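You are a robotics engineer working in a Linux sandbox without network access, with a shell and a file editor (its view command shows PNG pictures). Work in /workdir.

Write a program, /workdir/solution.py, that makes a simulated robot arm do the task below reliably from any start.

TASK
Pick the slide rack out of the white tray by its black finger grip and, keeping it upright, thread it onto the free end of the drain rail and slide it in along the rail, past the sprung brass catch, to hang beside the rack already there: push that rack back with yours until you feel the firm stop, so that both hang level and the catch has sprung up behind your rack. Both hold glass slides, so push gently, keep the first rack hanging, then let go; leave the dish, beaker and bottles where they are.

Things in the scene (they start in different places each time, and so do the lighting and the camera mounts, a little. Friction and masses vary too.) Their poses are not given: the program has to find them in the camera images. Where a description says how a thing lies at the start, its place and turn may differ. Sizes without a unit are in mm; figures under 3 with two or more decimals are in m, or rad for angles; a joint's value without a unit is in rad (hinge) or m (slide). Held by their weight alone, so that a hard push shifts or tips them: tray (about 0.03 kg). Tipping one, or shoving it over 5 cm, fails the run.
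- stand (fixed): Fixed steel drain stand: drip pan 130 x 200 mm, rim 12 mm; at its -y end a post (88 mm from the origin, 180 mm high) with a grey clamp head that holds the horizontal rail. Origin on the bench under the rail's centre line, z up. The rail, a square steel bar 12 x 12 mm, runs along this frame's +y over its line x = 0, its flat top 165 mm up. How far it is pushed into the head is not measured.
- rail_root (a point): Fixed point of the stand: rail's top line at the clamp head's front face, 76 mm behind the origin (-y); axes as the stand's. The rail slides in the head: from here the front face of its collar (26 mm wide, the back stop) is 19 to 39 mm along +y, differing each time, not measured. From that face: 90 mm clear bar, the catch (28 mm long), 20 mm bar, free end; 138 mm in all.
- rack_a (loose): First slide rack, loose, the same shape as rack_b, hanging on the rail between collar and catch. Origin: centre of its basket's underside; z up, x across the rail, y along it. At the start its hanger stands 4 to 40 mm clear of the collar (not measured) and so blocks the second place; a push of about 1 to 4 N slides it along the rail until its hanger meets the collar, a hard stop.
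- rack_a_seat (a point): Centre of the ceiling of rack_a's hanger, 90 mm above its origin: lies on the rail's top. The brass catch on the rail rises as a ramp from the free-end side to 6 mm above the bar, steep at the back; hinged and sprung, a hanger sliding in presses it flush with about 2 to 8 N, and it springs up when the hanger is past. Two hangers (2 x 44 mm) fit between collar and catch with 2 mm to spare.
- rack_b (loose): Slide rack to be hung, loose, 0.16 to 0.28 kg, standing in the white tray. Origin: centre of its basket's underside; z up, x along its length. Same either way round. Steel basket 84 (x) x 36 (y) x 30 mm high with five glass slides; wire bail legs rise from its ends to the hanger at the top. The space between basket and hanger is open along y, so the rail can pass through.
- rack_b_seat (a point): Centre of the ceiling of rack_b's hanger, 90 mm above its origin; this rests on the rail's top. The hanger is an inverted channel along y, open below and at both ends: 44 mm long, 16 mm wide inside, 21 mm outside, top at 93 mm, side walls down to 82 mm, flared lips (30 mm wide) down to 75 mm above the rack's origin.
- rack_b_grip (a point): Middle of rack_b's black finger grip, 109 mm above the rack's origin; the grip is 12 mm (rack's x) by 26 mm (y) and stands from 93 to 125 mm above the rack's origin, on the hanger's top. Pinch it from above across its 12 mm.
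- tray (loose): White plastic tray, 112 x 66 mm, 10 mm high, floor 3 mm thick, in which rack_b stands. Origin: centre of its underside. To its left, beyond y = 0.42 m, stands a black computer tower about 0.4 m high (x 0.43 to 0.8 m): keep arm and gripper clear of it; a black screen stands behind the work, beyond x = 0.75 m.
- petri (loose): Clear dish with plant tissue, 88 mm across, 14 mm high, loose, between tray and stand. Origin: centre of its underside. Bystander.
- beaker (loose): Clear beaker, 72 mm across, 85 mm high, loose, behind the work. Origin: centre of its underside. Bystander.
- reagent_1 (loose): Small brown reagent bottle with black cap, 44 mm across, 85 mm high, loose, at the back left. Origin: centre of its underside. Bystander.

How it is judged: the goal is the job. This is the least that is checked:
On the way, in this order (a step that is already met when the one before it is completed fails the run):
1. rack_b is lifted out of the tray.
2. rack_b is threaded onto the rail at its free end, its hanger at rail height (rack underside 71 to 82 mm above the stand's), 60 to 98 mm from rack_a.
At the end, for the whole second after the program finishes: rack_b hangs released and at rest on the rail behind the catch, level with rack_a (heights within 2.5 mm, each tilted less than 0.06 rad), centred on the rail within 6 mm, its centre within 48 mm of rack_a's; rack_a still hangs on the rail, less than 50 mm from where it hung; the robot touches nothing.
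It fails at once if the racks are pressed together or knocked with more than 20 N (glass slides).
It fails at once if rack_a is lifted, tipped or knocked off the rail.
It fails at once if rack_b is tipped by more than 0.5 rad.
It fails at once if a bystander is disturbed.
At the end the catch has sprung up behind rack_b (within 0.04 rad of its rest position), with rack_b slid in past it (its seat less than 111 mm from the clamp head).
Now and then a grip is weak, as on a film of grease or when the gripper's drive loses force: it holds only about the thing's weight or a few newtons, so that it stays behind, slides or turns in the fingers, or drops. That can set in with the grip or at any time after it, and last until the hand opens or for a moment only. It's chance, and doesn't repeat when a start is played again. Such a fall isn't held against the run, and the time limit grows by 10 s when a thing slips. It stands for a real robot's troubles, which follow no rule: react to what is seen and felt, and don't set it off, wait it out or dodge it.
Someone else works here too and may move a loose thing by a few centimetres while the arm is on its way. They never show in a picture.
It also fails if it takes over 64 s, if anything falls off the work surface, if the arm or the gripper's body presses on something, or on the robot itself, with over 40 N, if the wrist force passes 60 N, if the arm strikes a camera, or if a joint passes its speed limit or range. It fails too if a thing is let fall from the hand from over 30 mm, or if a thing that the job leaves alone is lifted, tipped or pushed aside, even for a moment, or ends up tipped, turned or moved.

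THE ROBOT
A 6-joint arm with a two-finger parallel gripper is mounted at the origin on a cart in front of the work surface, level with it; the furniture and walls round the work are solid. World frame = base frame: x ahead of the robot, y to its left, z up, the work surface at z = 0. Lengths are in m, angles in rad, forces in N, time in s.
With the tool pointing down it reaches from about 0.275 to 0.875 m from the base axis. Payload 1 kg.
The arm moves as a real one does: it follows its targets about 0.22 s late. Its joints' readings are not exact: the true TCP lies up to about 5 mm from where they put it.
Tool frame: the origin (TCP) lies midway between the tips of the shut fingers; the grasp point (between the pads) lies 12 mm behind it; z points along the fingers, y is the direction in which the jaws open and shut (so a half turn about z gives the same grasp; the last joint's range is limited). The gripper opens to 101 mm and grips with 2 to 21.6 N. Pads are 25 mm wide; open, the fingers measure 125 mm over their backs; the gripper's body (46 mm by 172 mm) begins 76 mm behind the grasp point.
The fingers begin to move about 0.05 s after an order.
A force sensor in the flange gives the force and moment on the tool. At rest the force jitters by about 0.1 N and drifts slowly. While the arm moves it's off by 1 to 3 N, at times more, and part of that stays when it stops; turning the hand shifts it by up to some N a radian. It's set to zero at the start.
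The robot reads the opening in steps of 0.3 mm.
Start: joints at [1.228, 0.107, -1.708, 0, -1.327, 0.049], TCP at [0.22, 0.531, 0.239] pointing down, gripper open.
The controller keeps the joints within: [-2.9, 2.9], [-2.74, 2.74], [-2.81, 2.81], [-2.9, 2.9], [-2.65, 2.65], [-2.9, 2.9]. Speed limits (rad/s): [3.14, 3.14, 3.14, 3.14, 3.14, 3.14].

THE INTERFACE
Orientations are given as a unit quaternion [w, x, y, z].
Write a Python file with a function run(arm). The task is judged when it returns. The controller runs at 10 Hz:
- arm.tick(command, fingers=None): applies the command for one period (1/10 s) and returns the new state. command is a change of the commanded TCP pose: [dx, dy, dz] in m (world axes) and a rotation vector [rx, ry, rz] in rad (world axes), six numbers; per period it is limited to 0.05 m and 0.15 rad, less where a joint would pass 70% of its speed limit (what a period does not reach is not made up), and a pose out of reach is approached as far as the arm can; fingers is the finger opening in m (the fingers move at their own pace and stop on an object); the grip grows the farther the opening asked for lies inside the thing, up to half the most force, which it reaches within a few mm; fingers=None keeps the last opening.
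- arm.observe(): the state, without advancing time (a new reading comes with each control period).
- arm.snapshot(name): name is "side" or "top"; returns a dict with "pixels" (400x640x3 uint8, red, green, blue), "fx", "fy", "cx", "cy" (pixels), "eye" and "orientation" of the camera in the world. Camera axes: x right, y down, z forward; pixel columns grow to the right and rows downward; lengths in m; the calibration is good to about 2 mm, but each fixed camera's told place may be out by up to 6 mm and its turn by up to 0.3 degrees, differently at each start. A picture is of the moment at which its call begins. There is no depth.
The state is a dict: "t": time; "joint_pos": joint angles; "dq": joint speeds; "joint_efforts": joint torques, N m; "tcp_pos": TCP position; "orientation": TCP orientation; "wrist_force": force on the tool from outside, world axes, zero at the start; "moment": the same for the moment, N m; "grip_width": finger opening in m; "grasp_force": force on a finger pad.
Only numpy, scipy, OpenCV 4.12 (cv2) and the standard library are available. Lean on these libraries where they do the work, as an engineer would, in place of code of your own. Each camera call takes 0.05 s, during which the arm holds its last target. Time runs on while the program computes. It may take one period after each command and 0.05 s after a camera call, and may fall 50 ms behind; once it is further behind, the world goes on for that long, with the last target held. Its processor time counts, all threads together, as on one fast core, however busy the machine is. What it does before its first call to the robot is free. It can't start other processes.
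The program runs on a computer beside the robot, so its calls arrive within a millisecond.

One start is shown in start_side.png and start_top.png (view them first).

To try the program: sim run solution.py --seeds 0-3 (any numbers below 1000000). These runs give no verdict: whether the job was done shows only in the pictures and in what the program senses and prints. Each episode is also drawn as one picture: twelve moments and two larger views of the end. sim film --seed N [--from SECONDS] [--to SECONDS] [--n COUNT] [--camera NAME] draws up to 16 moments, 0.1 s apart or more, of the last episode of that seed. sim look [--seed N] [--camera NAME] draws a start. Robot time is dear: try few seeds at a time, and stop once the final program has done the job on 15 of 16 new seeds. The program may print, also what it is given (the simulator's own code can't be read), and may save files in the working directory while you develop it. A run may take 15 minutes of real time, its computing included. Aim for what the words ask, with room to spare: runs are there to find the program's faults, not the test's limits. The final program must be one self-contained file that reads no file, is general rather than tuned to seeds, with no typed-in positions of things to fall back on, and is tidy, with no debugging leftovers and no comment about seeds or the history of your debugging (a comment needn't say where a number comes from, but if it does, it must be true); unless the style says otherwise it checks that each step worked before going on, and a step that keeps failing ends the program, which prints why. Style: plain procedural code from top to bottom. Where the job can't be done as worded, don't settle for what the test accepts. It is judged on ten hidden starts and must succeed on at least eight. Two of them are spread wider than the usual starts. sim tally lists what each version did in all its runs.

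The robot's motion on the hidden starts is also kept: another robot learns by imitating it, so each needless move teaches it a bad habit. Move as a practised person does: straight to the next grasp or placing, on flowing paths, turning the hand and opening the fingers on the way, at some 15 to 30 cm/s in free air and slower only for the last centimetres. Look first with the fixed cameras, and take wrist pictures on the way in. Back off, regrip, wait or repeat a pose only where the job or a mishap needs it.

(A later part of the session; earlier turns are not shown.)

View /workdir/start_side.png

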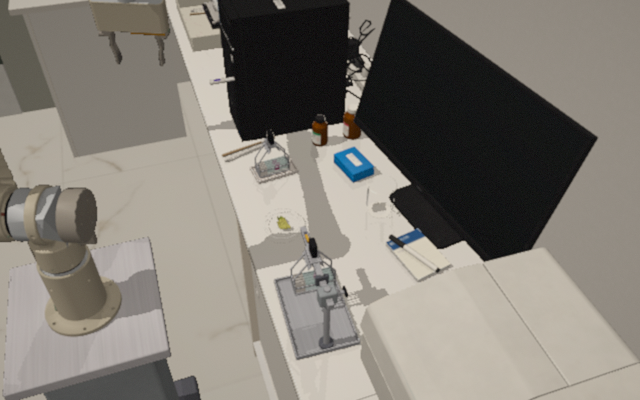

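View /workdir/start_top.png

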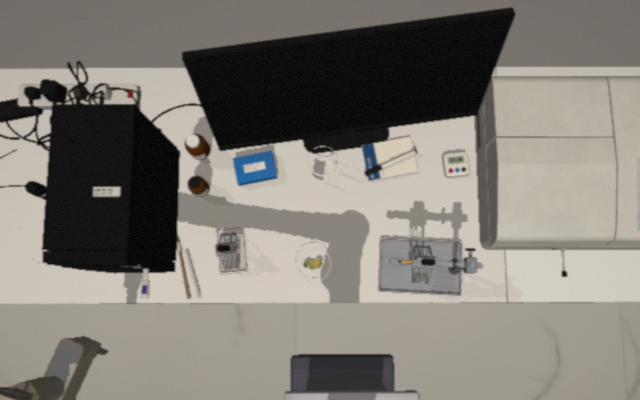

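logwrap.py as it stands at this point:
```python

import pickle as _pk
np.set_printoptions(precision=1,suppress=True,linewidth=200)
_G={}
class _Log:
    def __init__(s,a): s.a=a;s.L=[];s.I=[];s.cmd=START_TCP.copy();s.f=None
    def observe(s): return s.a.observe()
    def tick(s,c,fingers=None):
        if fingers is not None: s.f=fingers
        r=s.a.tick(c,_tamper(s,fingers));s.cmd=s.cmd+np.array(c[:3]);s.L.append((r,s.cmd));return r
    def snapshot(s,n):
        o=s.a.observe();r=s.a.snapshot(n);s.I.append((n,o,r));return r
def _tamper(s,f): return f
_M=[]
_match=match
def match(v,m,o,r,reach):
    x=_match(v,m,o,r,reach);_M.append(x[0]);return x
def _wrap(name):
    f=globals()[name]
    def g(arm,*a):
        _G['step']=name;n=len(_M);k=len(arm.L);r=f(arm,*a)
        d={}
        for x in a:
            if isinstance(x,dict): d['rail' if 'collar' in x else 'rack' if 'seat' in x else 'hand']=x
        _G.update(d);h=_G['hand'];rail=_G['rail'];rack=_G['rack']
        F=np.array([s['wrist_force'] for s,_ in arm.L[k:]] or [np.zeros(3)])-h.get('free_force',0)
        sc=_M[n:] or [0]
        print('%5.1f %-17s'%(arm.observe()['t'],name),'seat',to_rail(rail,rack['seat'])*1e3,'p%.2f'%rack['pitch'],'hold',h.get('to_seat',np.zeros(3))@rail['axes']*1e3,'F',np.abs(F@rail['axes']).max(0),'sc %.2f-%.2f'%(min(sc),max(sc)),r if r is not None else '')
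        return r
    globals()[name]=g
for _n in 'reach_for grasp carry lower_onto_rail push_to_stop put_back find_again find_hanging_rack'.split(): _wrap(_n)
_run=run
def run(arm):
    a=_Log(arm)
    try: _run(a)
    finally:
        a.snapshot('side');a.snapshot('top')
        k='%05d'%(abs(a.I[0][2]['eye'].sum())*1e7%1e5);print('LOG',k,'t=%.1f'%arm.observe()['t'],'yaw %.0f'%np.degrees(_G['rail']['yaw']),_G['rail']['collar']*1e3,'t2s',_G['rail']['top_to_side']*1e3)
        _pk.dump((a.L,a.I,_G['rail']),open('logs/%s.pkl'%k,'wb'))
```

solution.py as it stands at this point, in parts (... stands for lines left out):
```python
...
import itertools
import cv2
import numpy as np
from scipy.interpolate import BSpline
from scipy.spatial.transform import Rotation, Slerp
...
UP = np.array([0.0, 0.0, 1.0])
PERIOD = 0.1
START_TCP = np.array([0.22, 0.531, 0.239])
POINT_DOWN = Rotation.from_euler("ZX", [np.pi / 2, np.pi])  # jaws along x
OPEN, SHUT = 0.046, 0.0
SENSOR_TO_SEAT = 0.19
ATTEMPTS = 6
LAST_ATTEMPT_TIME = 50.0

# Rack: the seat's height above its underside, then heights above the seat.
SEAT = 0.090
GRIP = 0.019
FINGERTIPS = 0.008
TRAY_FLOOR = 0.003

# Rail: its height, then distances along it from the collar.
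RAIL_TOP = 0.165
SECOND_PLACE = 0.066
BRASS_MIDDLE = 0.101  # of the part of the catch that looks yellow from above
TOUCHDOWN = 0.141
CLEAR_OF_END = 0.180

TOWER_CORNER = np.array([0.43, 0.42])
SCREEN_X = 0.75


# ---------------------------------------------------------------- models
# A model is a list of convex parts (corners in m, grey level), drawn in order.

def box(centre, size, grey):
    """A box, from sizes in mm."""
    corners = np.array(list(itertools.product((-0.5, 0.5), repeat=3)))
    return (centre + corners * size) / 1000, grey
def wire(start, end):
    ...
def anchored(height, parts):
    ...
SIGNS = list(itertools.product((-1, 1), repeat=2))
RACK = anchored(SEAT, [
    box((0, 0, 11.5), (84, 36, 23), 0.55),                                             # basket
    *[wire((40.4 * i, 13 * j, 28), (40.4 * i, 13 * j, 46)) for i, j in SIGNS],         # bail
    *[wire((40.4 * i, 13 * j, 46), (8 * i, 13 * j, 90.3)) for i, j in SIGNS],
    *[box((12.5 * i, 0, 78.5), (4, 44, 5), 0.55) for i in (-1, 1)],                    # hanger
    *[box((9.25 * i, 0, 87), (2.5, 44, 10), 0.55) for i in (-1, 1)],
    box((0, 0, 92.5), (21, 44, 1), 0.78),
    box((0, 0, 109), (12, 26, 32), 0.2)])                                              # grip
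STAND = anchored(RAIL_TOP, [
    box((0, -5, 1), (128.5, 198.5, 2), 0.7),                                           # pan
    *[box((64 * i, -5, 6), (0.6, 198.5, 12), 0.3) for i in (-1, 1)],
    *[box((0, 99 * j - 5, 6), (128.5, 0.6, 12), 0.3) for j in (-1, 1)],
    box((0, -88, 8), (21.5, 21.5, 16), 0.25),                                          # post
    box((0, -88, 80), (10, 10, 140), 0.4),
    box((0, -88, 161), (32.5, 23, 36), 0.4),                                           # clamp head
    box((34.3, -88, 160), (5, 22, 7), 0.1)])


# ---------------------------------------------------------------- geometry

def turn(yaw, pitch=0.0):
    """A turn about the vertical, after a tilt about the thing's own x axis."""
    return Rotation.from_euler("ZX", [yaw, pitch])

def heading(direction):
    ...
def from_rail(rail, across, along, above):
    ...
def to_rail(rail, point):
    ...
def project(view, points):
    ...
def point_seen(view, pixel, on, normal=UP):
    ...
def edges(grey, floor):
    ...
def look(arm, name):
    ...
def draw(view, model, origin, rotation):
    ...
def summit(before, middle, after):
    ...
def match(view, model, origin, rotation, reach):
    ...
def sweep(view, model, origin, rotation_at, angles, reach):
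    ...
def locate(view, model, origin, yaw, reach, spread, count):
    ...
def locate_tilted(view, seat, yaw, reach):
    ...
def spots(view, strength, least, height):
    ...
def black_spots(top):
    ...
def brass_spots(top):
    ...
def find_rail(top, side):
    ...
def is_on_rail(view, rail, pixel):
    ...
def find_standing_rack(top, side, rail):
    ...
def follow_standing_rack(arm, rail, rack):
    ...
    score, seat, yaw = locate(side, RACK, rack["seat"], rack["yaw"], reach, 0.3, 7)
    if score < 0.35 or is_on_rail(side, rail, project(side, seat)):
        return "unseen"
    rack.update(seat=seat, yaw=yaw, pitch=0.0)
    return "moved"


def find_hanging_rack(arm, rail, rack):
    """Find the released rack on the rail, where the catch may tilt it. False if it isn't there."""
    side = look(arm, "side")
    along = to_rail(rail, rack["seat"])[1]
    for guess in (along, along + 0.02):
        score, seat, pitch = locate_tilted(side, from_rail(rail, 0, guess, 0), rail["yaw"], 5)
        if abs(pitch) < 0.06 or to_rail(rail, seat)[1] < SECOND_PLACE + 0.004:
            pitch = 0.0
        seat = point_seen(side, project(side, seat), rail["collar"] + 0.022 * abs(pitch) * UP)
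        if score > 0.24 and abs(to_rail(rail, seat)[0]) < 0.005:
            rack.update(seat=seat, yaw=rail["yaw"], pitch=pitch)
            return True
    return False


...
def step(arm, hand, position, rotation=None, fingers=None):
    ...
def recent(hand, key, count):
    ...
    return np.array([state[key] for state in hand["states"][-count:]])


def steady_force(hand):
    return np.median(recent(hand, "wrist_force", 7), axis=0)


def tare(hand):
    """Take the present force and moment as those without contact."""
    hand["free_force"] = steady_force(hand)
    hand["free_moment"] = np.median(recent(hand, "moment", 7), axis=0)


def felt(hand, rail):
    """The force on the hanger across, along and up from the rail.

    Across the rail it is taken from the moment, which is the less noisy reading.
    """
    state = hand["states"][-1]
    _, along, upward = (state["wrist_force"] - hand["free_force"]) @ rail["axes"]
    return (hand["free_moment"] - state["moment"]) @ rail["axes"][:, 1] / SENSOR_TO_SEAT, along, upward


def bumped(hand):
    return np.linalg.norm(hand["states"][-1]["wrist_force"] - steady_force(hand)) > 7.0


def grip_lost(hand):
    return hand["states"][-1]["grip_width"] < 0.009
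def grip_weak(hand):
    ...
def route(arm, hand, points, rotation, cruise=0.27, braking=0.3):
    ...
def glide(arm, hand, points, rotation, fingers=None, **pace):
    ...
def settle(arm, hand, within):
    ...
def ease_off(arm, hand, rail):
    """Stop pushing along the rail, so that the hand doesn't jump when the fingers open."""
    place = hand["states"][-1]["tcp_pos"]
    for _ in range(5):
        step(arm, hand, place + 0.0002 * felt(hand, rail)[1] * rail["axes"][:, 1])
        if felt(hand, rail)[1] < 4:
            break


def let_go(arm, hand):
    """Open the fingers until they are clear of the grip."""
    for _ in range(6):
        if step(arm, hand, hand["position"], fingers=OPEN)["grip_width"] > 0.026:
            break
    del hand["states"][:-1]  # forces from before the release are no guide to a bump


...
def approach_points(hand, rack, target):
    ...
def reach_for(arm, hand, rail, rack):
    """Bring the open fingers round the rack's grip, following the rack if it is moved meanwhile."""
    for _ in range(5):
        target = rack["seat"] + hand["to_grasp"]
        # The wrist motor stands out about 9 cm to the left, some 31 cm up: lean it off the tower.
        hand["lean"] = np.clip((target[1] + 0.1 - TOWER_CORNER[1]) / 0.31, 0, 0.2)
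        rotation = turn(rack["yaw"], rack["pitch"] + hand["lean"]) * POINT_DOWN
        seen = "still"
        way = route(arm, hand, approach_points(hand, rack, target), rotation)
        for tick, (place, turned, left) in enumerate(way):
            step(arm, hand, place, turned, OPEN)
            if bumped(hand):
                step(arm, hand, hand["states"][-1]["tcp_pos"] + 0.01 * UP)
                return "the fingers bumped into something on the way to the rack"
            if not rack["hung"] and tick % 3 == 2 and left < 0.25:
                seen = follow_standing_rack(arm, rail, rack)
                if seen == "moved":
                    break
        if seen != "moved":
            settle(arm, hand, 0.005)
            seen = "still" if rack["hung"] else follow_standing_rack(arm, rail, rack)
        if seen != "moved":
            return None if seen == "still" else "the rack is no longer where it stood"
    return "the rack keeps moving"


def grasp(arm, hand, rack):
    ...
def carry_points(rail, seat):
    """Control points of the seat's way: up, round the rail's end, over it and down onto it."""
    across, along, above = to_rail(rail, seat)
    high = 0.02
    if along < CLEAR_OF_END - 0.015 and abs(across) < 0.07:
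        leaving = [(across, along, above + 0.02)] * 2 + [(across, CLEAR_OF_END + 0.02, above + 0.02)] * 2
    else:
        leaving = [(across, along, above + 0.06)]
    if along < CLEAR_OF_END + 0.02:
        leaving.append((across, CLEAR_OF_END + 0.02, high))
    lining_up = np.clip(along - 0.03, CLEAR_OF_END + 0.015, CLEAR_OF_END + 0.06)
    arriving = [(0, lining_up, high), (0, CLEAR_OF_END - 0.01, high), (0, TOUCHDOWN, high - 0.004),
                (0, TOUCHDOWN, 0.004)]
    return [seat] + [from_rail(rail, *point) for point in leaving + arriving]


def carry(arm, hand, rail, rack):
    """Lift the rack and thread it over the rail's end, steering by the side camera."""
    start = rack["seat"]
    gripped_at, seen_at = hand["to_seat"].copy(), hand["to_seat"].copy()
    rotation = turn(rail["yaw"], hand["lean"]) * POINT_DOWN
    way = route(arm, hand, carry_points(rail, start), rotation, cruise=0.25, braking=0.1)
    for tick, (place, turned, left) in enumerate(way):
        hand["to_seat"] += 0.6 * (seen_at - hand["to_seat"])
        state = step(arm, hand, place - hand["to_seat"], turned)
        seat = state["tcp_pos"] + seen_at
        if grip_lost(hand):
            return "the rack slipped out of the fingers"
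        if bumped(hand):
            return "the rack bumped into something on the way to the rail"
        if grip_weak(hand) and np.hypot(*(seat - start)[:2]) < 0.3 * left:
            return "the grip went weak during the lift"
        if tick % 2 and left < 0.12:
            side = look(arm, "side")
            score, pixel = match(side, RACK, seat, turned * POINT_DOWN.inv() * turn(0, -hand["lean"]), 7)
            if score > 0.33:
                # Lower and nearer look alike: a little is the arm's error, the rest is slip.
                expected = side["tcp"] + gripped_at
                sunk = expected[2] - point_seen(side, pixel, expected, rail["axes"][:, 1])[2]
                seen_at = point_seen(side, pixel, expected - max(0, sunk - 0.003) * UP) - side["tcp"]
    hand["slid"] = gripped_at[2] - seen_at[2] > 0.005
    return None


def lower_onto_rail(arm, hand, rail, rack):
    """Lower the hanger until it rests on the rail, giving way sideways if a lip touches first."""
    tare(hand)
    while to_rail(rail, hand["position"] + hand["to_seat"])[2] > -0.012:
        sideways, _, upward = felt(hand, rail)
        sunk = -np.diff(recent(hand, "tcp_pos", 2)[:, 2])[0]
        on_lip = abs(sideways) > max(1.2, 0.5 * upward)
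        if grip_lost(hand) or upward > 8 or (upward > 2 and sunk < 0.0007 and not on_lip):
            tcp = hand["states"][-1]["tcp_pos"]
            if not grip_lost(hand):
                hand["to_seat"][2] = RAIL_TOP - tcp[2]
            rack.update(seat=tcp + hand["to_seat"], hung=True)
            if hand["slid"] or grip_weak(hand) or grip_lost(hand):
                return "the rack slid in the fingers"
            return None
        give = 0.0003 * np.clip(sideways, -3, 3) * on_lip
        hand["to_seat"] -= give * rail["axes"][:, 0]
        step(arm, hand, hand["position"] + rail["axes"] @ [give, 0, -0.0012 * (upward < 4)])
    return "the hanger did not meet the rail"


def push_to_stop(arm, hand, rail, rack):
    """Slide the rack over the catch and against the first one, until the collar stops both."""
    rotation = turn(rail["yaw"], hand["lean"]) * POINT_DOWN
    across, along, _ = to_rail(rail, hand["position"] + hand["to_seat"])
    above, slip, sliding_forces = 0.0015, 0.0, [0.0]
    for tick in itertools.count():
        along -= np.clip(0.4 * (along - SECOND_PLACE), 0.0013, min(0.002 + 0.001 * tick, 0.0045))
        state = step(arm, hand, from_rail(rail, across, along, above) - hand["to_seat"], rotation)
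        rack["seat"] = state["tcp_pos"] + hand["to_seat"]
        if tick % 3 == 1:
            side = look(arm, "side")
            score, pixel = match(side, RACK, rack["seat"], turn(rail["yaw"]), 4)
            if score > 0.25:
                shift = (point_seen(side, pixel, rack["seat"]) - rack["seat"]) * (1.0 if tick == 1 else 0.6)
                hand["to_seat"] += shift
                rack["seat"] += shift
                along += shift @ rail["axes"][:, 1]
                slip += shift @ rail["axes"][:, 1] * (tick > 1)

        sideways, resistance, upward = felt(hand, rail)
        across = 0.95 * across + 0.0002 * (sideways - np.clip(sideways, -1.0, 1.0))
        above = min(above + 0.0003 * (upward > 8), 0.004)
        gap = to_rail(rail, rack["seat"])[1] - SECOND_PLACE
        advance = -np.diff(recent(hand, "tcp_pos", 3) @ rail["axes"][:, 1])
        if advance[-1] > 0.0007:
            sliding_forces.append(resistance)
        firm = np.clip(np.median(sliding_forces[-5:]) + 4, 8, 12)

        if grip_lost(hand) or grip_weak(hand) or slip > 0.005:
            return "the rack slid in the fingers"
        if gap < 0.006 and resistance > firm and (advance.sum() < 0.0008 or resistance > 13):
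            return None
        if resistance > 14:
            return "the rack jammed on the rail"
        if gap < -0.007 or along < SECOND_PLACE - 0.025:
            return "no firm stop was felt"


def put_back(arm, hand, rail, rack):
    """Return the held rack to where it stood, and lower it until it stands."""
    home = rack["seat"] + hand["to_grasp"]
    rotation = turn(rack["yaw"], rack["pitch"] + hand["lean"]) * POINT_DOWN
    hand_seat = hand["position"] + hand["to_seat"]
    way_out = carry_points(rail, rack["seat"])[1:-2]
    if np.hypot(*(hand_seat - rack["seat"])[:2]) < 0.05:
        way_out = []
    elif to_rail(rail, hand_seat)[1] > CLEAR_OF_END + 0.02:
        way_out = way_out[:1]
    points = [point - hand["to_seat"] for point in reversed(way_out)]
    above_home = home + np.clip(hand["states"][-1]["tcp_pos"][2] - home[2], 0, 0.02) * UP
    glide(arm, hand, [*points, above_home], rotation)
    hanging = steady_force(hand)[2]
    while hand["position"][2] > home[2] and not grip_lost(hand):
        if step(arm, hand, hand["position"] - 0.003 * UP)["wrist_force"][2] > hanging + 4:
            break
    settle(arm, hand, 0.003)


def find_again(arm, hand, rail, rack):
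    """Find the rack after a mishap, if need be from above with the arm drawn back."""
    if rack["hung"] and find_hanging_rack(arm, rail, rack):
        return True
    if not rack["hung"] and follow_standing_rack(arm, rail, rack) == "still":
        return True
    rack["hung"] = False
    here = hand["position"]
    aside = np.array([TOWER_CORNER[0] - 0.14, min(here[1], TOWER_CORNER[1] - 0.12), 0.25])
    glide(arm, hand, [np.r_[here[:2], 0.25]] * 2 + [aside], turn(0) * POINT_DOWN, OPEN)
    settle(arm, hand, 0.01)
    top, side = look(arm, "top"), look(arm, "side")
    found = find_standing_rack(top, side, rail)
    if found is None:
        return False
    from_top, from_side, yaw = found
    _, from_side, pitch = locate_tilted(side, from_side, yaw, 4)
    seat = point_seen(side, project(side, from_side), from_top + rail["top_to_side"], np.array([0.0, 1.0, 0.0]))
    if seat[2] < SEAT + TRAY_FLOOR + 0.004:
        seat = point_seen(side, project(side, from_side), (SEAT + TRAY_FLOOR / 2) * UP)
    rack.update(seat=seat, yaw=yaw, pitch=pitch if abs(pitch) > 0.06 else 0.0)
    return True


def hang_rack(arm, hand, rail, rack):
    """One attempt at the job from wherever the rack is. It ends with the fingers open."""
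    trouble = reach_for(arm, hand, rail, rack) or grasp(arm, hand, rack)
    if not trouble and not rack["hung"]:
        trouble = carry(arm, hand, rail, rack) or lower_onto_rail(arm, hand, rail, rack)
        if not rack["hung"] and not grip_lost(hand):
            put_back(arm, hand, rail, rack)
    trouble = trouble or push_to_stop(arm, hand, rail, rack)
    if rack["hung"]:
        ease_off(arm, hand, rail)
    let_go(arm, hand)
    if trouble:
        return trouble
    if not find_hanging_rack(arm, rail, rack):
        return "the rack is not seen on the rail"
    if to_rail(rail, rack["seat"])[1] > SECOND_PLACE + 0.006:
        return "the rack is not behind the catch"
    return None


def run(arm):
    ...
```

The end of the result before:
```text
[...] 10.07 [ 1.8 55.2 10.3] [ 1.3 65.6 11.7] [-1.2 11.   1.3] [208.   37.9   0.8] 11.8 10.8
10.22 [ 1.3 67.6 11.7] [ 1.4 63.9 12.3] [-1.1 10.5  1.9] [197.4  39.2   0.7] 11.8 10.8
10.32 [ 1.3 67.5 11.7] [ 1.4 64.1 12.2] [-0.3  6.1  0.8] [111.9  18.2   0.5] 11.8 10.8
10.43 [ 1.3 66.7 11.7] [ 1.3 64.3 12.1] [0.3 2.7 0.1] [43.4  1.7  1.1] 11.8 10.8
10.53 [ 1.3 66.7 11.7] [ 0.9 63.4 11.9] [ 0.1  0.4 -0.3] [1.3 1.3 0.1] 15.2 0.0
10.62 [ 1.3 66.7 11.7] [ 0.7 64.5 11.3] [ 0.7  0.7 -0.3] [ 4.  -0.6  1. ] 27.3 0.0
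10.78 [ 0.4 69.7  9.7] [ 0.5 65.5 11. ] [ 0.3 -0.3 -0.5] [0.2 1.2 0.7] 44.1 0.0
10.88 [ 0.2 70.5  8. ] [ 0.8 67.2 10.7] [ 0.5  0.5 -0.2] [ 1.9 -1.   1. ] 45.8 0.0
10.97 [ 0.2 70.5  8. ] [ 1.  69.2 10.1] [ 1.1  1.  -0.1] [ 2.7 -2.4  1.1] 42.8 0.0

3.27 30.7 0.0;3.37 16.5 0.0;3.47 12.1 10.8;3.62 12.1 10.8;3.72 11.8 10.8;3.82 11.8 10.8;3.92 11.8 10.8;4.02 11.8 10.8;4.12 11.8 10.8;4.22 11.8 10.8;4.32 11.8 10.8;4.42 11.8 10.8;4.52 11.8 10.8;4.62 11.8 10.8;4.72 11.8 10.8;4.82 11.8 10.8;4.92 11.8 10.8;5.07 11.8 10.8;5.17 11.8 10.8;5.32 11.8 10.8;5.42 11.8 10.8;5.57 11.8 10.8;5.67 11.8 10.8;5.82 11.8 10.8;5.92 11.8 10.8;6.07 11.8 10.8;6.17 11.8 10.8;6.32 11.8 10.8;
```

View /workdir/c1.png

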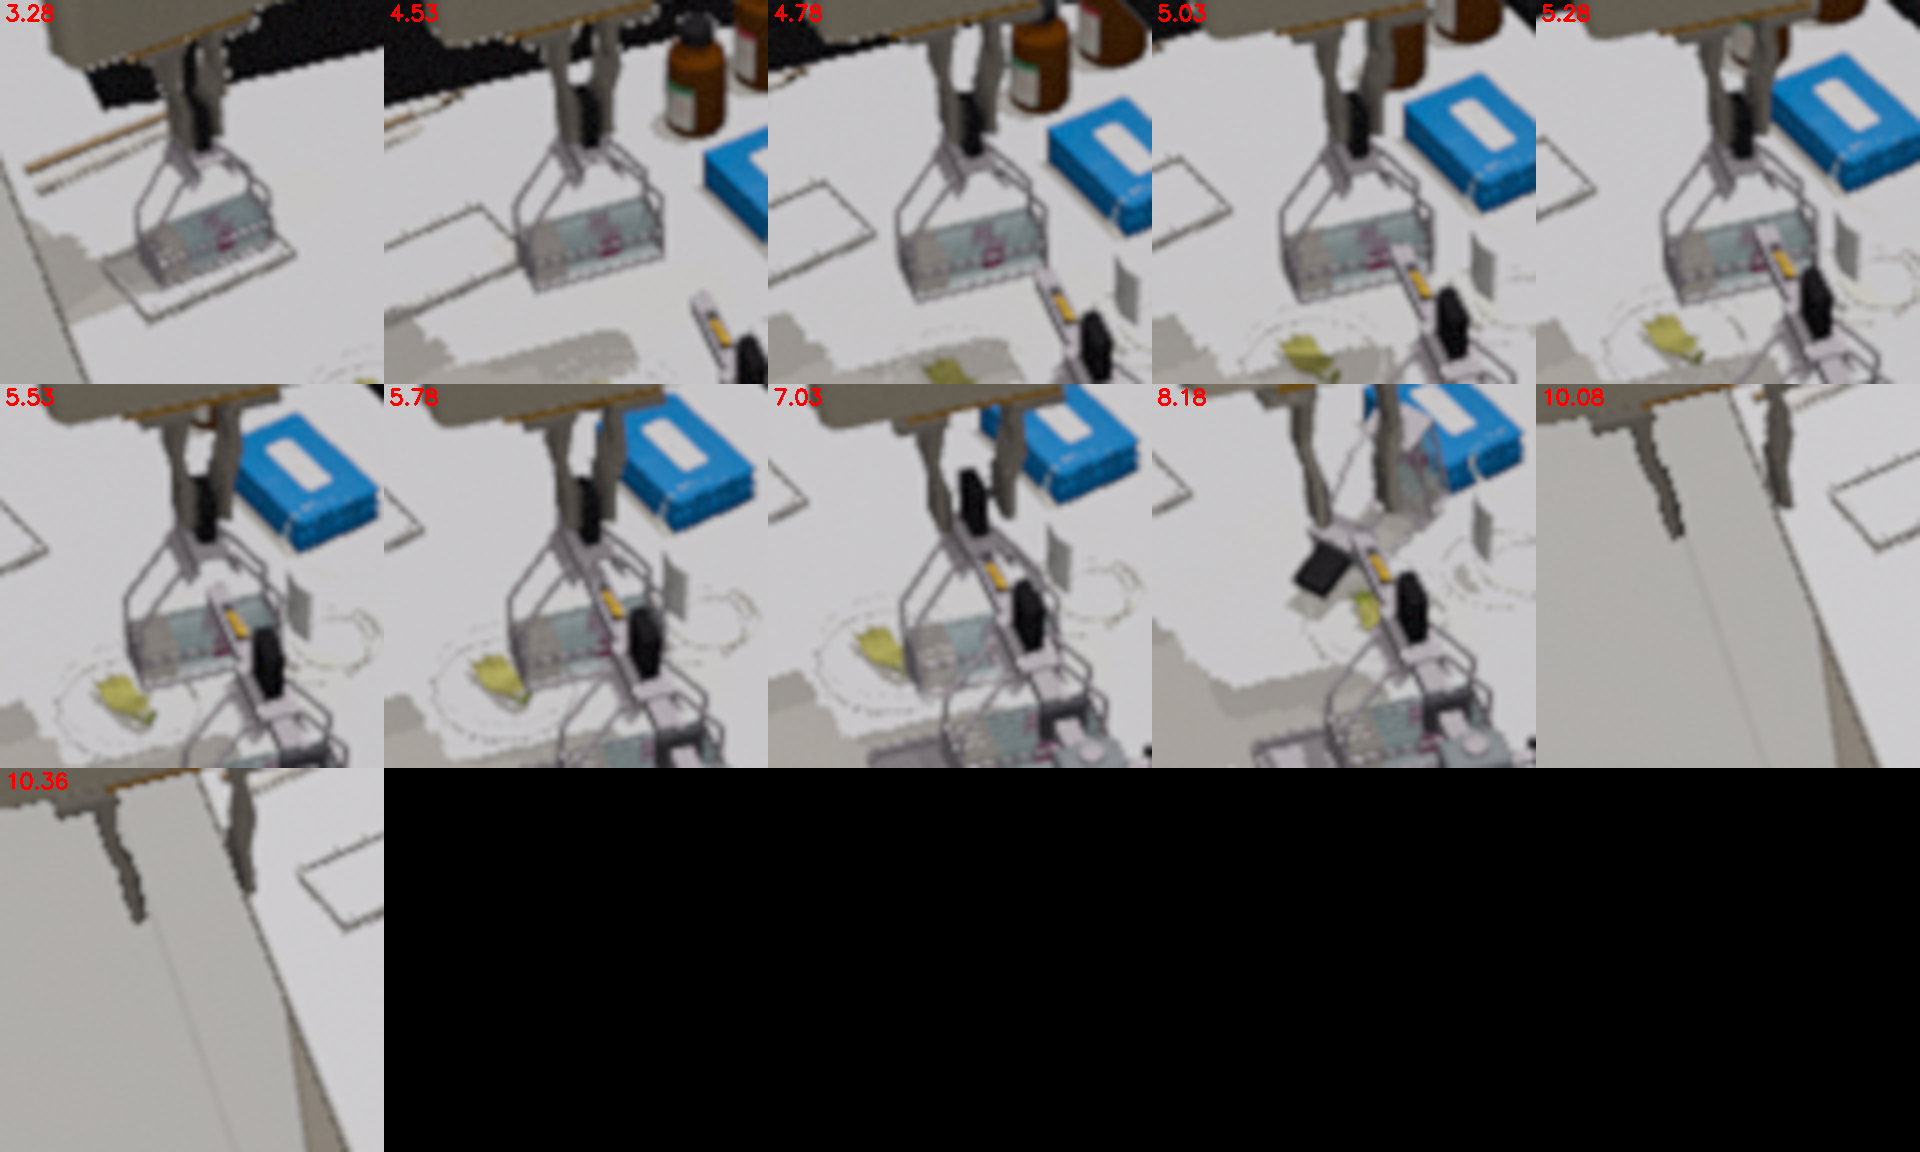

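```bash
cd /workdir; python3 - <<'E'
s=open('solution.py').read()
def rep(a,b):
    global s
    assert s.count(a)==1,a
    s=s.replace(a,b)
def between(a,b,new):
    global s
    i=s.index(a);j=s.index(b,i);s=s[:i]+new+s[j:]
rep("BRASS_MIDDLE = 0.101 ","BRASS_MIDDLE = 0.099 ")
rep("TOUCHDOWN = 0.141\n","HANGS_ALONE = 0.120  # farther out, a released rack may tip off the end\nTOUCHDOWN = 0.138\n")
between("def tare(hand)","def bumped",'''def tare(hand):
    """Take the present lift and moment as those without contact."""
    hand["free_lift"] = steady_force(hand)[2]
    hand["free_moment"] = np.median(recent(hand, "moment", 7), axis=0)


def felt(hand, rail):
    """The force on the hanger across, along and up from the rail.

    The level parts are taken from the moment, which is the less noisy reading.
    """
    state = hand["states"][-1]
    about_x, about_y, _ = (state["moment"] - hand["free_moment"]) @ rail["axes"] / SENSOR_TO_SEAT
    return -about_y, about_x, state["wrist_force"][2] - hand["free_lift"]


''')
between("def find_hanging_rack","# ------------",'''def follow_hanging_rack(arm, rail, rack):
    """The same for the rack released on the rail, where the catch may tilt it."""
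    side = look(arm, "side")
    along = max(to_rail(rail, rack["seat"])[1], SECOND_PLACE)
    for guess in along + np.array([0, 0.018, 0.036]):
        score, seat, pitch = locate_tilted(side, from_rail(rail, 0, guess, 0), rail["yaw"], 5)
        if abs(pitch) < 0.06 or to_rail(rail, seat)[1] < SECOND_PLACE + 0.003:
            pitch = 0.0
        seat = point_seen(side, project(side, seat), rail["collar"] + HALF_HANGER * abs(pitch) * UP)
        if score > 0.24 and abs(to_rail(rail, seat)[0]) < 0.005:
            moved = np.linalg.norm(seat - rack["seat"]) > 0.004
            rack.update(seat=seat, yaw=rail["yaw"], pitch=pitch)
            return "moved" if moved else "still"
    return "unseen"


''')
rep("TRAY_FLOOR = 0.003\n","HALF_HANGER = 0.022\nTRAY_FLOOR = 0.003\n")
rep('''seen = "still" if rack["hung"] else follow_standing_rack(arm, rail, rack)''','''seen = (follow_hanging_rack if rack["hung"] else follow_standing_rack)(arm, rail, rack)''')
rep('no longer where it stood','no longer where it was')
rep('if rack["hung"] and find_hanging_rack(arm, rail, rack):','if rack["hung"] and follow_hanging_rack(arm, rail, rack) != "unseen":')
rep('if not find_hanging_rack(arm, rail, rack):','if follow_hanging_rack(arm, rail, rack) == "unseen":')
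rep('SECOND_PLACE + 0.006:\n        return "the rack is not behind','SECOND_PLACE + 0.004:\n        return "the rack is not behind')
rep('leaving = [(across, along, above + 0.06)]','leaving = [(across, along, above + 0.03), (across, along, above + 0.06)]')
rep('way_out = way_out[:1]','way_out = way_out[:2]')
rep('''    hand["slid"] = gripped_at[2] - seen_at[2] > 0.005\n''','')
between("def lower_onto_rail","def put_back",'''def lower_onto_rail(arm, hand, rail):
    """Lower the hanger until it rests on the rail, giving way sideways if a lip touches first."""
    tare(hand)
    while to_rail(rail, hand["position"] + hand["to_seat"])[2] > -0.012:
        if grip_lost(hand):
            return "the rack slipped out of the fingers"
        sideways, _, upward = felt(hand, rail)
        sunk = -np.diff(recent(hand, "tcp_pos", 2)[:, 2])[0]
        on_lip = abs(sideways) > max(1.0, 0.5 * upward)
        if upward > 8 or (upward > 2 and (sunk < 0.0007 or upward > 3) and not on_lip):
            hand["to_seat"][2] = RAIL_TOP - hand["states"][-1]["tcp_pos"][2]
            return None
        give = 0.0003 * np.clip(sideways, -3, 3) * on_lip
        hand["to_seat"] -= give * rail["axes"][:, 0]
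        step(arm, hand, hand["position"] + rail["axes"] @ [give, 0, -0.0012 * (upward < 4)])
    return "the hanger did not meet the rail"


def push_to_stop(arm, hand, rail, rack):
    """Slide the rack over the catch and against the first one, until the collar stops both."""
    rotation = turn(rail["yaw"], hand["lean"]) * POINT_DOWN
    across, along, _ = to_rail(rail, hand["position"] + hand["to_seat"])
    above, slip, sliding_forces = 0.0015, 0.0, [0.0]
    for tick in itertools.count():
        along -= np.clip(0.4 * (along - SECOND_PLACE), 0.0013, min(0.002 + 0.001 * tick, 0.005))
        state = step(arm, hand, from_rail(rail, across, along, above) - hand["to_seat"], rotation)
        seat = state["tcp_pos"] + hand["to_seat"]
        if tick % 2:
            side = look(arm, "side")
            score, pixel = match(side, RACK, seat, turn(rail["yaw"]), 5)
            if score > 0.25:
                shift = (point_seen(side, pixel, seat) - seat) * (1.0 if tick == 1 else 0.7)
                hand["to_seat"] += shift
                seat += shift
                along += shift @ rail["axes"][:, 1]
                slip += shift @ rail["axes"][:, 1] * (tick > 1)
        gap = to_rail(rail, seat)[1] - SECOND_PLACE
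        if rack["hung"] or gap < HANGS_ALONE - SECOND_PLACE or grip_lost(hand):
            rack.update(seat=seat, hung=True)

        sideways, resistance, upward = felt(hand, rail)
        across = 0.95 * across + 0.0002 * (sideways - np.clip(sideways, -1.0, 1.0))
        above = min(above + 0.0003 * (upward > 8), 0.004)
        advance = -np.diff(recent(hand, "tcp_pos", 3) @ rail["axes"][:, 1])
        if advance[-1] > 0.0007:
            sliding_forces.append(resistance)
        firm = np.clip(np.median(sliding_forces[-5:]) + 3, 7, 9)

        # At the stop either the hand stalls, or the pads begin to slide under a firm push.
        stalled = resistance > firm and advance.sum() < 0.0008
        if gap < 0.004 and (stalled or resistance > firm + 2 or (resistance > 6 and slip > 0.004)):
            return None
        if grip_lost(hand) or slip > (0.007 if rack["hung"] else 0.014):
            return "the rack slid in the fingers"
        if resistance > 13:
            return "the rack jammed on the rail"
        if gap < -0.007 or along < SECOND_PLACE - 0.025:
            return "no firm stop was felt"


''')
between("    if not trouble and not rack[\"hung\"]:\n        trouble = carry","    let_go(arm, hand)\n    if trouble",'''    if not trouble:
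        if not rack["hung"]:
            trouble = carry(arm, hand, rail, rack) or lower_onto_rail(arm, hand, rail)
        trouble = trouble or push_to_stop(arm, hand, rail, rack)
        if rack["hung"]:
            ease_off(arm, hand, rail)
        elif not grip_lost(hand):
            put_back(arm, hand, rail, rack)
''')
rep('''        step(arm, hand, place + 0.0002 * felt(hand, rail)[1] * rail["axes"][:, 1])
        if felt(hand, rail)[1] < 4:
            break
''','''        step(arm, hand, place + 0.0002 * felt(hand, rail)[1] * rail["axes"][:, 1])
        if felt(hand, rail)[1] < 3.5:
            break
''')
open('solution.py','w').write(s)
E
sed -i "s/-h.get('free_force',0)/-[0,0,h.get('free_lift',0)]/; s/find_hanging_rack/follow_hanging_rack/" logwrap.py
cat > tamper1.py <<'E'

_T=dict(done=False)
_gl=grip_lost
def grip_lost(hand):
    if _G.get('step')=='push_to_stop' and not _T['done']:
        b=to_rail(_G['rail'],hand['states'][-1]['tcp_pos']+hand['to_seat'])[1]
        y=_G['rail']['yaw']
        lim=.122 if y<-.23 else .106 if y<-.15 else .086 if y>0 else .128
        if b<lim:
            _T['n']=_T.get('n',0)+1
            if _T['n']>=2: _T['done']=True
            return True
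    return _gl(hand)
E
cat solution.py logwrap.py tamper1.py > dev.py; sim run dev.py --seeds 0,2,4,6 | grep -v drawn
```

```text
seed 0: ran (15.77 s, 0.07 s of it while the program computed)
  peaks (forces smoothed over 0.04 s; joint_speed as a share of its limit): {'wrist_N': 10.63, 'joint_speed': 0.22}
  printed:
      3.2 reach_for         seat [ 45.9 302.1 -72. ] p0.00 hold [0. 0. 0.] F [2.5 2.  1.8] sc 0.64-0.66 
      3.7 grasp             seat [ 46.3 302.  -72. ] p0.00 hold [-3.5 -1.2 -8.1] F [2.4 0.3 0.5] sc 0.64-0.64 
      5.9 carry             seat [ 46.3 302.  -72. ] p0.00 hold [-3.3 -1.  -8.1] F [2.3 1.  4.8] sc 0.56-0.72 
      6.5 lower_onto_rail   seat [ 46.3 302.  -72. ] p0.00 hold [-3.3 -1.  -8.8] F [2.1 0.9 3.5] sc 0.00-0.00 
      7.3 push_to_stop      seat [  0.1 118.3   1.6] p0.00 hold [-3.2 -0.1 -8.8] F [2.3 3.5 5. ] sc 0.56-0.60 the rack slid in the fingers
    Mishap: the rack slid in the fingers.
      7.7 follow_hanging_rack seat [ -1.  114.3   1.4] p-0.06 hold [-3.2 -0.1 -8.8] F [0.  0.  2.8] sc 0.32-0.57 moved
      7.7 find_again        seat [ -1.  114.3   1.4] p-0.06 hold [-3.2 -0.1 -8.8] F [0.  0.  2.8] sc 0.32-0.57 True
      7.9 follow_hanging_rack seat [ -1.9 122.5   2.1] p-0.09 hold [-3.2 -0.1 -8.8] F [0.  0.  2.8] sc 0.38-0.56 moved
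      8.3 follow_hanging_rack seat [ -1.9 122.5   1.9] p-0.09 hold [-3.2 -0.1 -8.8] F [0.  0.  2.8] sc 0.40-0.57 still
      8.3 reach_for         seat [ -1.9 122.5   1.9] p-0.09 hold [-3.2 -0.1 -8.8] F [1.8 0.7 2.8] sc 0.38-0.57 
      8.7 grasp             seat [ -2.1 122.7   1.9] p-0.09 hold [-3.4 -1.3 -7.7] F [1.5 0.9 0.6] sc 0.58-0.58 
      9.1 push_to_stop      seat [ -0.9 119.6   3.1] p-0.09 hold [-3.5 -2.5 -7.7] F [1.9 1.1 1.6] sc 0.54-0.54 the rack slid in the fingers
    Mishap: the rack slid in the fingers.
      9.4 follow_hanging_rack seat [ -1.4 121.4   2. ] p-0.09 hold [-3.5 -2.5 -7.7] F [0.  0.  0.5] sc 0.36-0.56 still
      9.4 find_again        seat [ -1.4 121.4   2. ] p-0.09 hold [-3.5 -2.5 -7.7] F [0.  0.  0.5] sc 0.36-0.56 True
      9.6 follow_hanging_rack seat [ -1.7 124.    2.2] p-0.10 hold [-3.5 -2.5 -7.7] F [0.  0.  0.5] sc 0.39-0.56 still
      9.6 reach_for         seat [ -1.7 124.    2.2] p-0.10 hold [-3.5 -2.5 -7.7] F [1.1 0.6 0.7] sc 0.39-0.56 
     10.0 grasp             seat [ -1.9 124.5   2.2] p-0.10 hold [-3.4  1.3 -6.9] F [1.6 0.9 1. ] sc 0.56-0.56 
     13.0 push_to_stop      seat [-0.8 63.8  1.6] p-0.10 hold [-3.2  2.9 -6.9] F [2.3 8.3 6.8] sc 0.46-0.59 
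     13.6 follow_hanging_rack seat [-1.2 63.9  0. ] p0.00 hold [-3.2  2.9 -6.9] F [0. 0. 1.] sc 0.31-0.45 still
    Done: the stop was felt, and the rack hangs behind the catch.
    LOG 25195 t=14.5 yaw -14 [ 452.5 -145.8  165. ] t2s [-6.8 -0.3  0. ]
seed 2: ran (14.2 s)
  peaks (forces smoothed over 0.04 s; joint_speed as a share of its limit): {'wrist_N': 7.38, 'joint_speed': 0.3}
  printed:
      2.8 reach_for         seat [ 31.7 374.7 -72. ] p0.00 hold [0. 0. 0.] F [1.1 1.5 2. ] sc 0.62-0.66 
      3.2 grasp             seat [ 37.3 375.5 -72. ] p0.00 hold [ 5.9  5.4 -7.8] F [1.3 0.6 1. ] sc 0.61-0.61 
      5.7 carry             seat [ 37.3 375.5 -72. ] p0.00 hold [ 5.2  4.  -7.8] F [1.5 1.8 3.3] sc 0.52-0.60 
      6.3 lower_onto_rail   seat [ 37.3 375.5 -72. ] p0.00 hold [ 5.2  4.  -8.3] F [0.6 1.  3. ] sc 0.00-0.00 
      8.1 push_to_stop      seat [-0.7 84.6  0.9] p0.00 hold [ 4.8  4.1 -8.3] F [1.3 2.9 5.2] sc 0.38-0.51 the rack slid in the fingers
    Mishap: the rack slid in the fingers.
      8.4 follow_hanging_rack seat [-0.5 79.4  3.1] p0.14 hold [ 4.8  4.1 -8.3] F [0.  0.  2.5] sc 0.15-0.43 moved
      8.4 find_again        seat [-0.5 79.4  3.1] p0.14 hold [ 4.8  4.1 -8.3] F [0.  0.  2.5] sc 0.15-0.43 True
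      8.8 follow_hanging_rack seat [-0.8 78.9  3.1] p0.14 hold [ 4.8  4.1 -8.3] F [0.  0.  2.5] sc 0.21-0.43 still
      8.8 reach_for         seat [-0.8 78.9  3.1] p0.14 hold [ 4.8  4.1 -8.3] F [0.9 0.4 1.9] sc 0.21-0.43 
      9.2 grasp             seat [-1.1 79.1  3.1] p0.14 hold [ 5.6  4.7 -7.4] F [0.7 0.4 0.8] sc 0.41-0.41 
      9.3 push_to_stop      seat [-1.2 78.8  3. ] p0.14 hold [ 5.6  4.7 -7.4] F [0.  0.3 0. ] sc 0.00-0.00 the rack slid in the fingers
    Mishap: the rack slid in the fingers.
      9.7 follow_hanging_rack seat [-1.3 75.4  3.5] p0.16 hold [ 5.6  4.7 -7.4] F [0.  0.  0.7] sc 0.20-0.42 still
      9.7 find_again        seat [-1.3 75.4  3.5] p0.16 hold [ 5.6  4.7 -7.4] F [0.  0.  0.7] sc 0.20-0.42 True
      9.9 follow_hanging_rack seat [-2.1 75.6  3.5] p0.16 hold [ 5.6  4.7 -7.4] F [0.  0.  0.7] sc 0.23-0.44 still
      9.9 reach_for         seat [-2.1 75.6  3.5] p0.16 hold [ 5.6  4.7 -7.4] F [0.3 0.5 1. ] sc 0.23-0.44 
     10.3 grasp             seat [-1.8 75.8  3.5] p0.16 hold [ 5.1  4.5 -7.3] F [0.6 0.2 1. ] sc 0.41-0.41 
     11.4 push_to_stop      seat [-2.2 64.2  0.1] p0.16 hold [ 4.5  3.6 -7.3] F [1.7 6.8 6.1] sc 0.32-0.41 
     12.0 follow_hanging_rack seat [-2.6 64.3  0. ] p0.00 hold [ 4.5  3.6 -7.3] F [0.  0.  0.3] sc 0.24-0.43 still
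    Done: the stop was felt, and the rack hangs behind the catch.
    LOG 47377 t=12.9 yaw 5 [ 497.1 -112.2  165. ] t2s [-0.5  6.  -0. ]
seed 4: ran (14.8 s, 0.05 s of it while the program computed)
  peaks (forces smoothed over 0.04 s; joint_speed as a share of its limit): {'wrist_N': 8.21, 'joint_speed': 0.31}
  printed:
      2.7 reach_for         seat [-64.8 411.2 -72. ] p0.00 hold [0. 0. 0.] F [2.3 2.3 2. ] sc 0.49-0.51 
      3.1 grasp             seat [-67.  409.7 -72. ] p0.00 hold [-1.5 -2.6 -8.3] F [1.8 0.6 0.8] sc 0.54-0.54 
      5.8 carry             seat [-67.  409.7 -72. ] p0.00 hold [-2.2 -5.2 -8.3] F [3.3 2.1 4.5] sc 0.63-0.68 
      6.3 lower_onto_rail   seat [-67.  409.7 -72. ] p0.00 hold [-2.2 -5.2 -8.8] F [1.3 1.  3.6] sc 0.00-0.00 
      7.6 push_to_stop      seat [ -0.8 104.1   0.7] p0.00 hold [-2.3 -4.6 -8.8] F [2.1 3.  5. ] sc 0.46-0.61 the rack slid in the fingers
    Mishap: the rack slid in the fingers.
      8.0 follow_hanging_rack seat [ -0.4 101.4   3. ] p-0.14 hold [-2.3 -4.6 -8.8] F [0.  0.  3.1] sc 0.25-0.44 still
      8.0 find_again        seat [ -0.4 101.4   3. ] p-0.14 hold [-2.3 -4.6 -8.8] F [0.  0.  3.1] sc 0.25-0.44 True
      8.2 follow_hanging_rack seat [ -1.1 103.2   3.7] p-0.17 hold [-2.3 -4.6 -8.8] F [0.  0.  3.1] sc 0.31-0.48 still
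      8.2 reach_for         seat [ -1.1 103.2   3.7] p-0.17 hold [-2.3 -4.6 -8.8] F [1.4 0.5 3.2] sc 0.31-0.48 
      8.7 grasp             seat [ -1.6 103.3   3.7] p-0.17 hold [-2.1 -1.4 -6.4] F [1.1 1.4 1. ] sc 0.44-0.44 
      8.8 push_to_stop      seat [ -1.7 103.4   3.6] p-0.17 hold [-2.1 -1.4 -6.4] F [1.  0.2 0.3] sc 0.00-0.00 the rack slid in the fingers
    Mishap: the rack slid in the fingers.
      9.1 follow_hanging_rack seat [ -1.1 103.9   3.4] p-0.15 hold [-2.1 -1.4 -6.4] F [0.  0.  0.4] sc 0.25-0.42 still
      9.1 find_again        seat [ -1.1 103.9   3.4] p-0.15 hold [-2.1 -1.4 -6.4] F [0.  0.  0.4] sc 0.25-0.42 True
      9.2 follow_hanging_rack seat [ -1.5 103.7   3.8] p-0.17 hold [-2.1 -1.4 -6.4] F [0.  0.  0.4] sc 0.28-0.47 still
      9.2 reach_for         seat [ -1.5 103.7   3.8] p-0.17 hold [-2.1 -1.4 -6.4] F [0.4 0.7 0.9] sc 0.28-0.47 
      9.7 grasp             seat [ -1.9 104.    3.8] p-0.17 hold [-2.2 -1.7 -6.6] F [1.4 1.1 0.5] sc 0.45-0.45 
     11.9 push_to_stop      seat [-1.8 64.9  0.4] p-0.17 hold [-2.2 -0.8 -6.6] F [2.1 7.6 1.5] sc 0.41-0.48 
     12.6 follow_hanging_rack seat [-2.1 65.5 -0. ] p0.00 hold [-2.2 -0.8 -6.6] F [0.  0.  0.3] sc 0.29-0.45 still
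    Done: the stop was felt, and the rack hangs behind the catch.
    LOG 41159 t=13.5 yaw -12 [475.2 -95.6 165. ] t2s [ 2.7 -6.1  0. ]
seed 6: ran (14.44 s, 0.14 s of it while the program computed)
  peaks (forces smoothed over 0.04 s; joint_speed as a share of its limit): {'wrist_N': 10.35, 'joint_speed': 0.32}
  printed:
      2.8 reach_for         seat [-98.  386.6 -72. ] p0.00 hold [0. 0. 0.] F [3.1 1.7 2. ] sc 0.65-0.67 
      3.2 grasp             seat [-93.6 388.6 -72. ] p0.00 hold [ 7.7  7.5 -7.9] F [3.  0.5 1.1] sc 0.66-0.66 
      5.8 carry             seat [-93.6 388.6 -72. ] p0.00 hold [ 6.2  5.1 -7.9] F [3.4 1.7 4.8] sc 0.55-0.66 
      6.4 lower_onto_rail   seat [-93.6 388.6 -72. ] p0.00 hold [ 6.2  5.1 -7.9] F [2.3 1.3 2.1] sc 0.00-0.00 
      7.2 push_to_stop      seat [  0.5 124.6   2.3] p0.00 hold [ 6.1  4.9 -7.9] F [2.9 2.3 4.5] sc 0.49-0.55 the rack slid in the fingers
    Mishap: the rack slid in the fingers.
      7.5 follow_hanging_rack seat [ -0.4 121.    0. ] p0.00 hold [ 6.1  4.9 -7.9] F [0.  0.  2.7] sc 0.25-0.51 moved
      7.5 find_again        seat [ -0.4 121.    0. ] p0.00 hold [ 6.1  4.9 -7.9] F [0.  0.  2.7] sc 0.25-0.51 True
      7.9 follow_hanging_rack seat [ -1.9 130.5   1.3] p-0.06 hold [ 6.1  4.9 -7.9] F [0.  0.  2.7] sc 0.36-0.51 moved
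      8.2 follow_hanging_rack seat [ -1.9 130.6   1.4] p-0.06 hold [ 6.1  4.9 -7.9] F [0.  0.  2.7] sc 0.36-0.51 still
      8.2 reach_for         seat [ -1.9 130.6   1.4] p-0.06 hold [ 6.1  4.9 -7.9] F [1.7 0.8 3. ] sc 0.36-0.51 
      8.7 grasp             seat [ -2.  130.7   1.4] p-0.06 hold [ 5.9  7.2 -7.7] F [2.  0.6 1.9] sc 0.50-0.50 
     11.7 push_to_stop      seat [-0.2 65.7  1.5] p-0.06 hold [ 5.6  8.7 -7.7] F [3.  7.2 6.3] sc 0.33-0.50 
     12.2 follow_hanging_rack seat [-0.4 64.9  0. ] p0.00 hold [ 5.6  8.7 -7.7] F [0.  0.  0.1] sc 0.20-0.38 still
    Done: the stop was felt, and the rack hangs behind the catch.
    LOG 86823 t=13.1 yaw -4 [ 536.1 -120.4  165. ] t2s [4.6 6.1 0. ]
4 run
```

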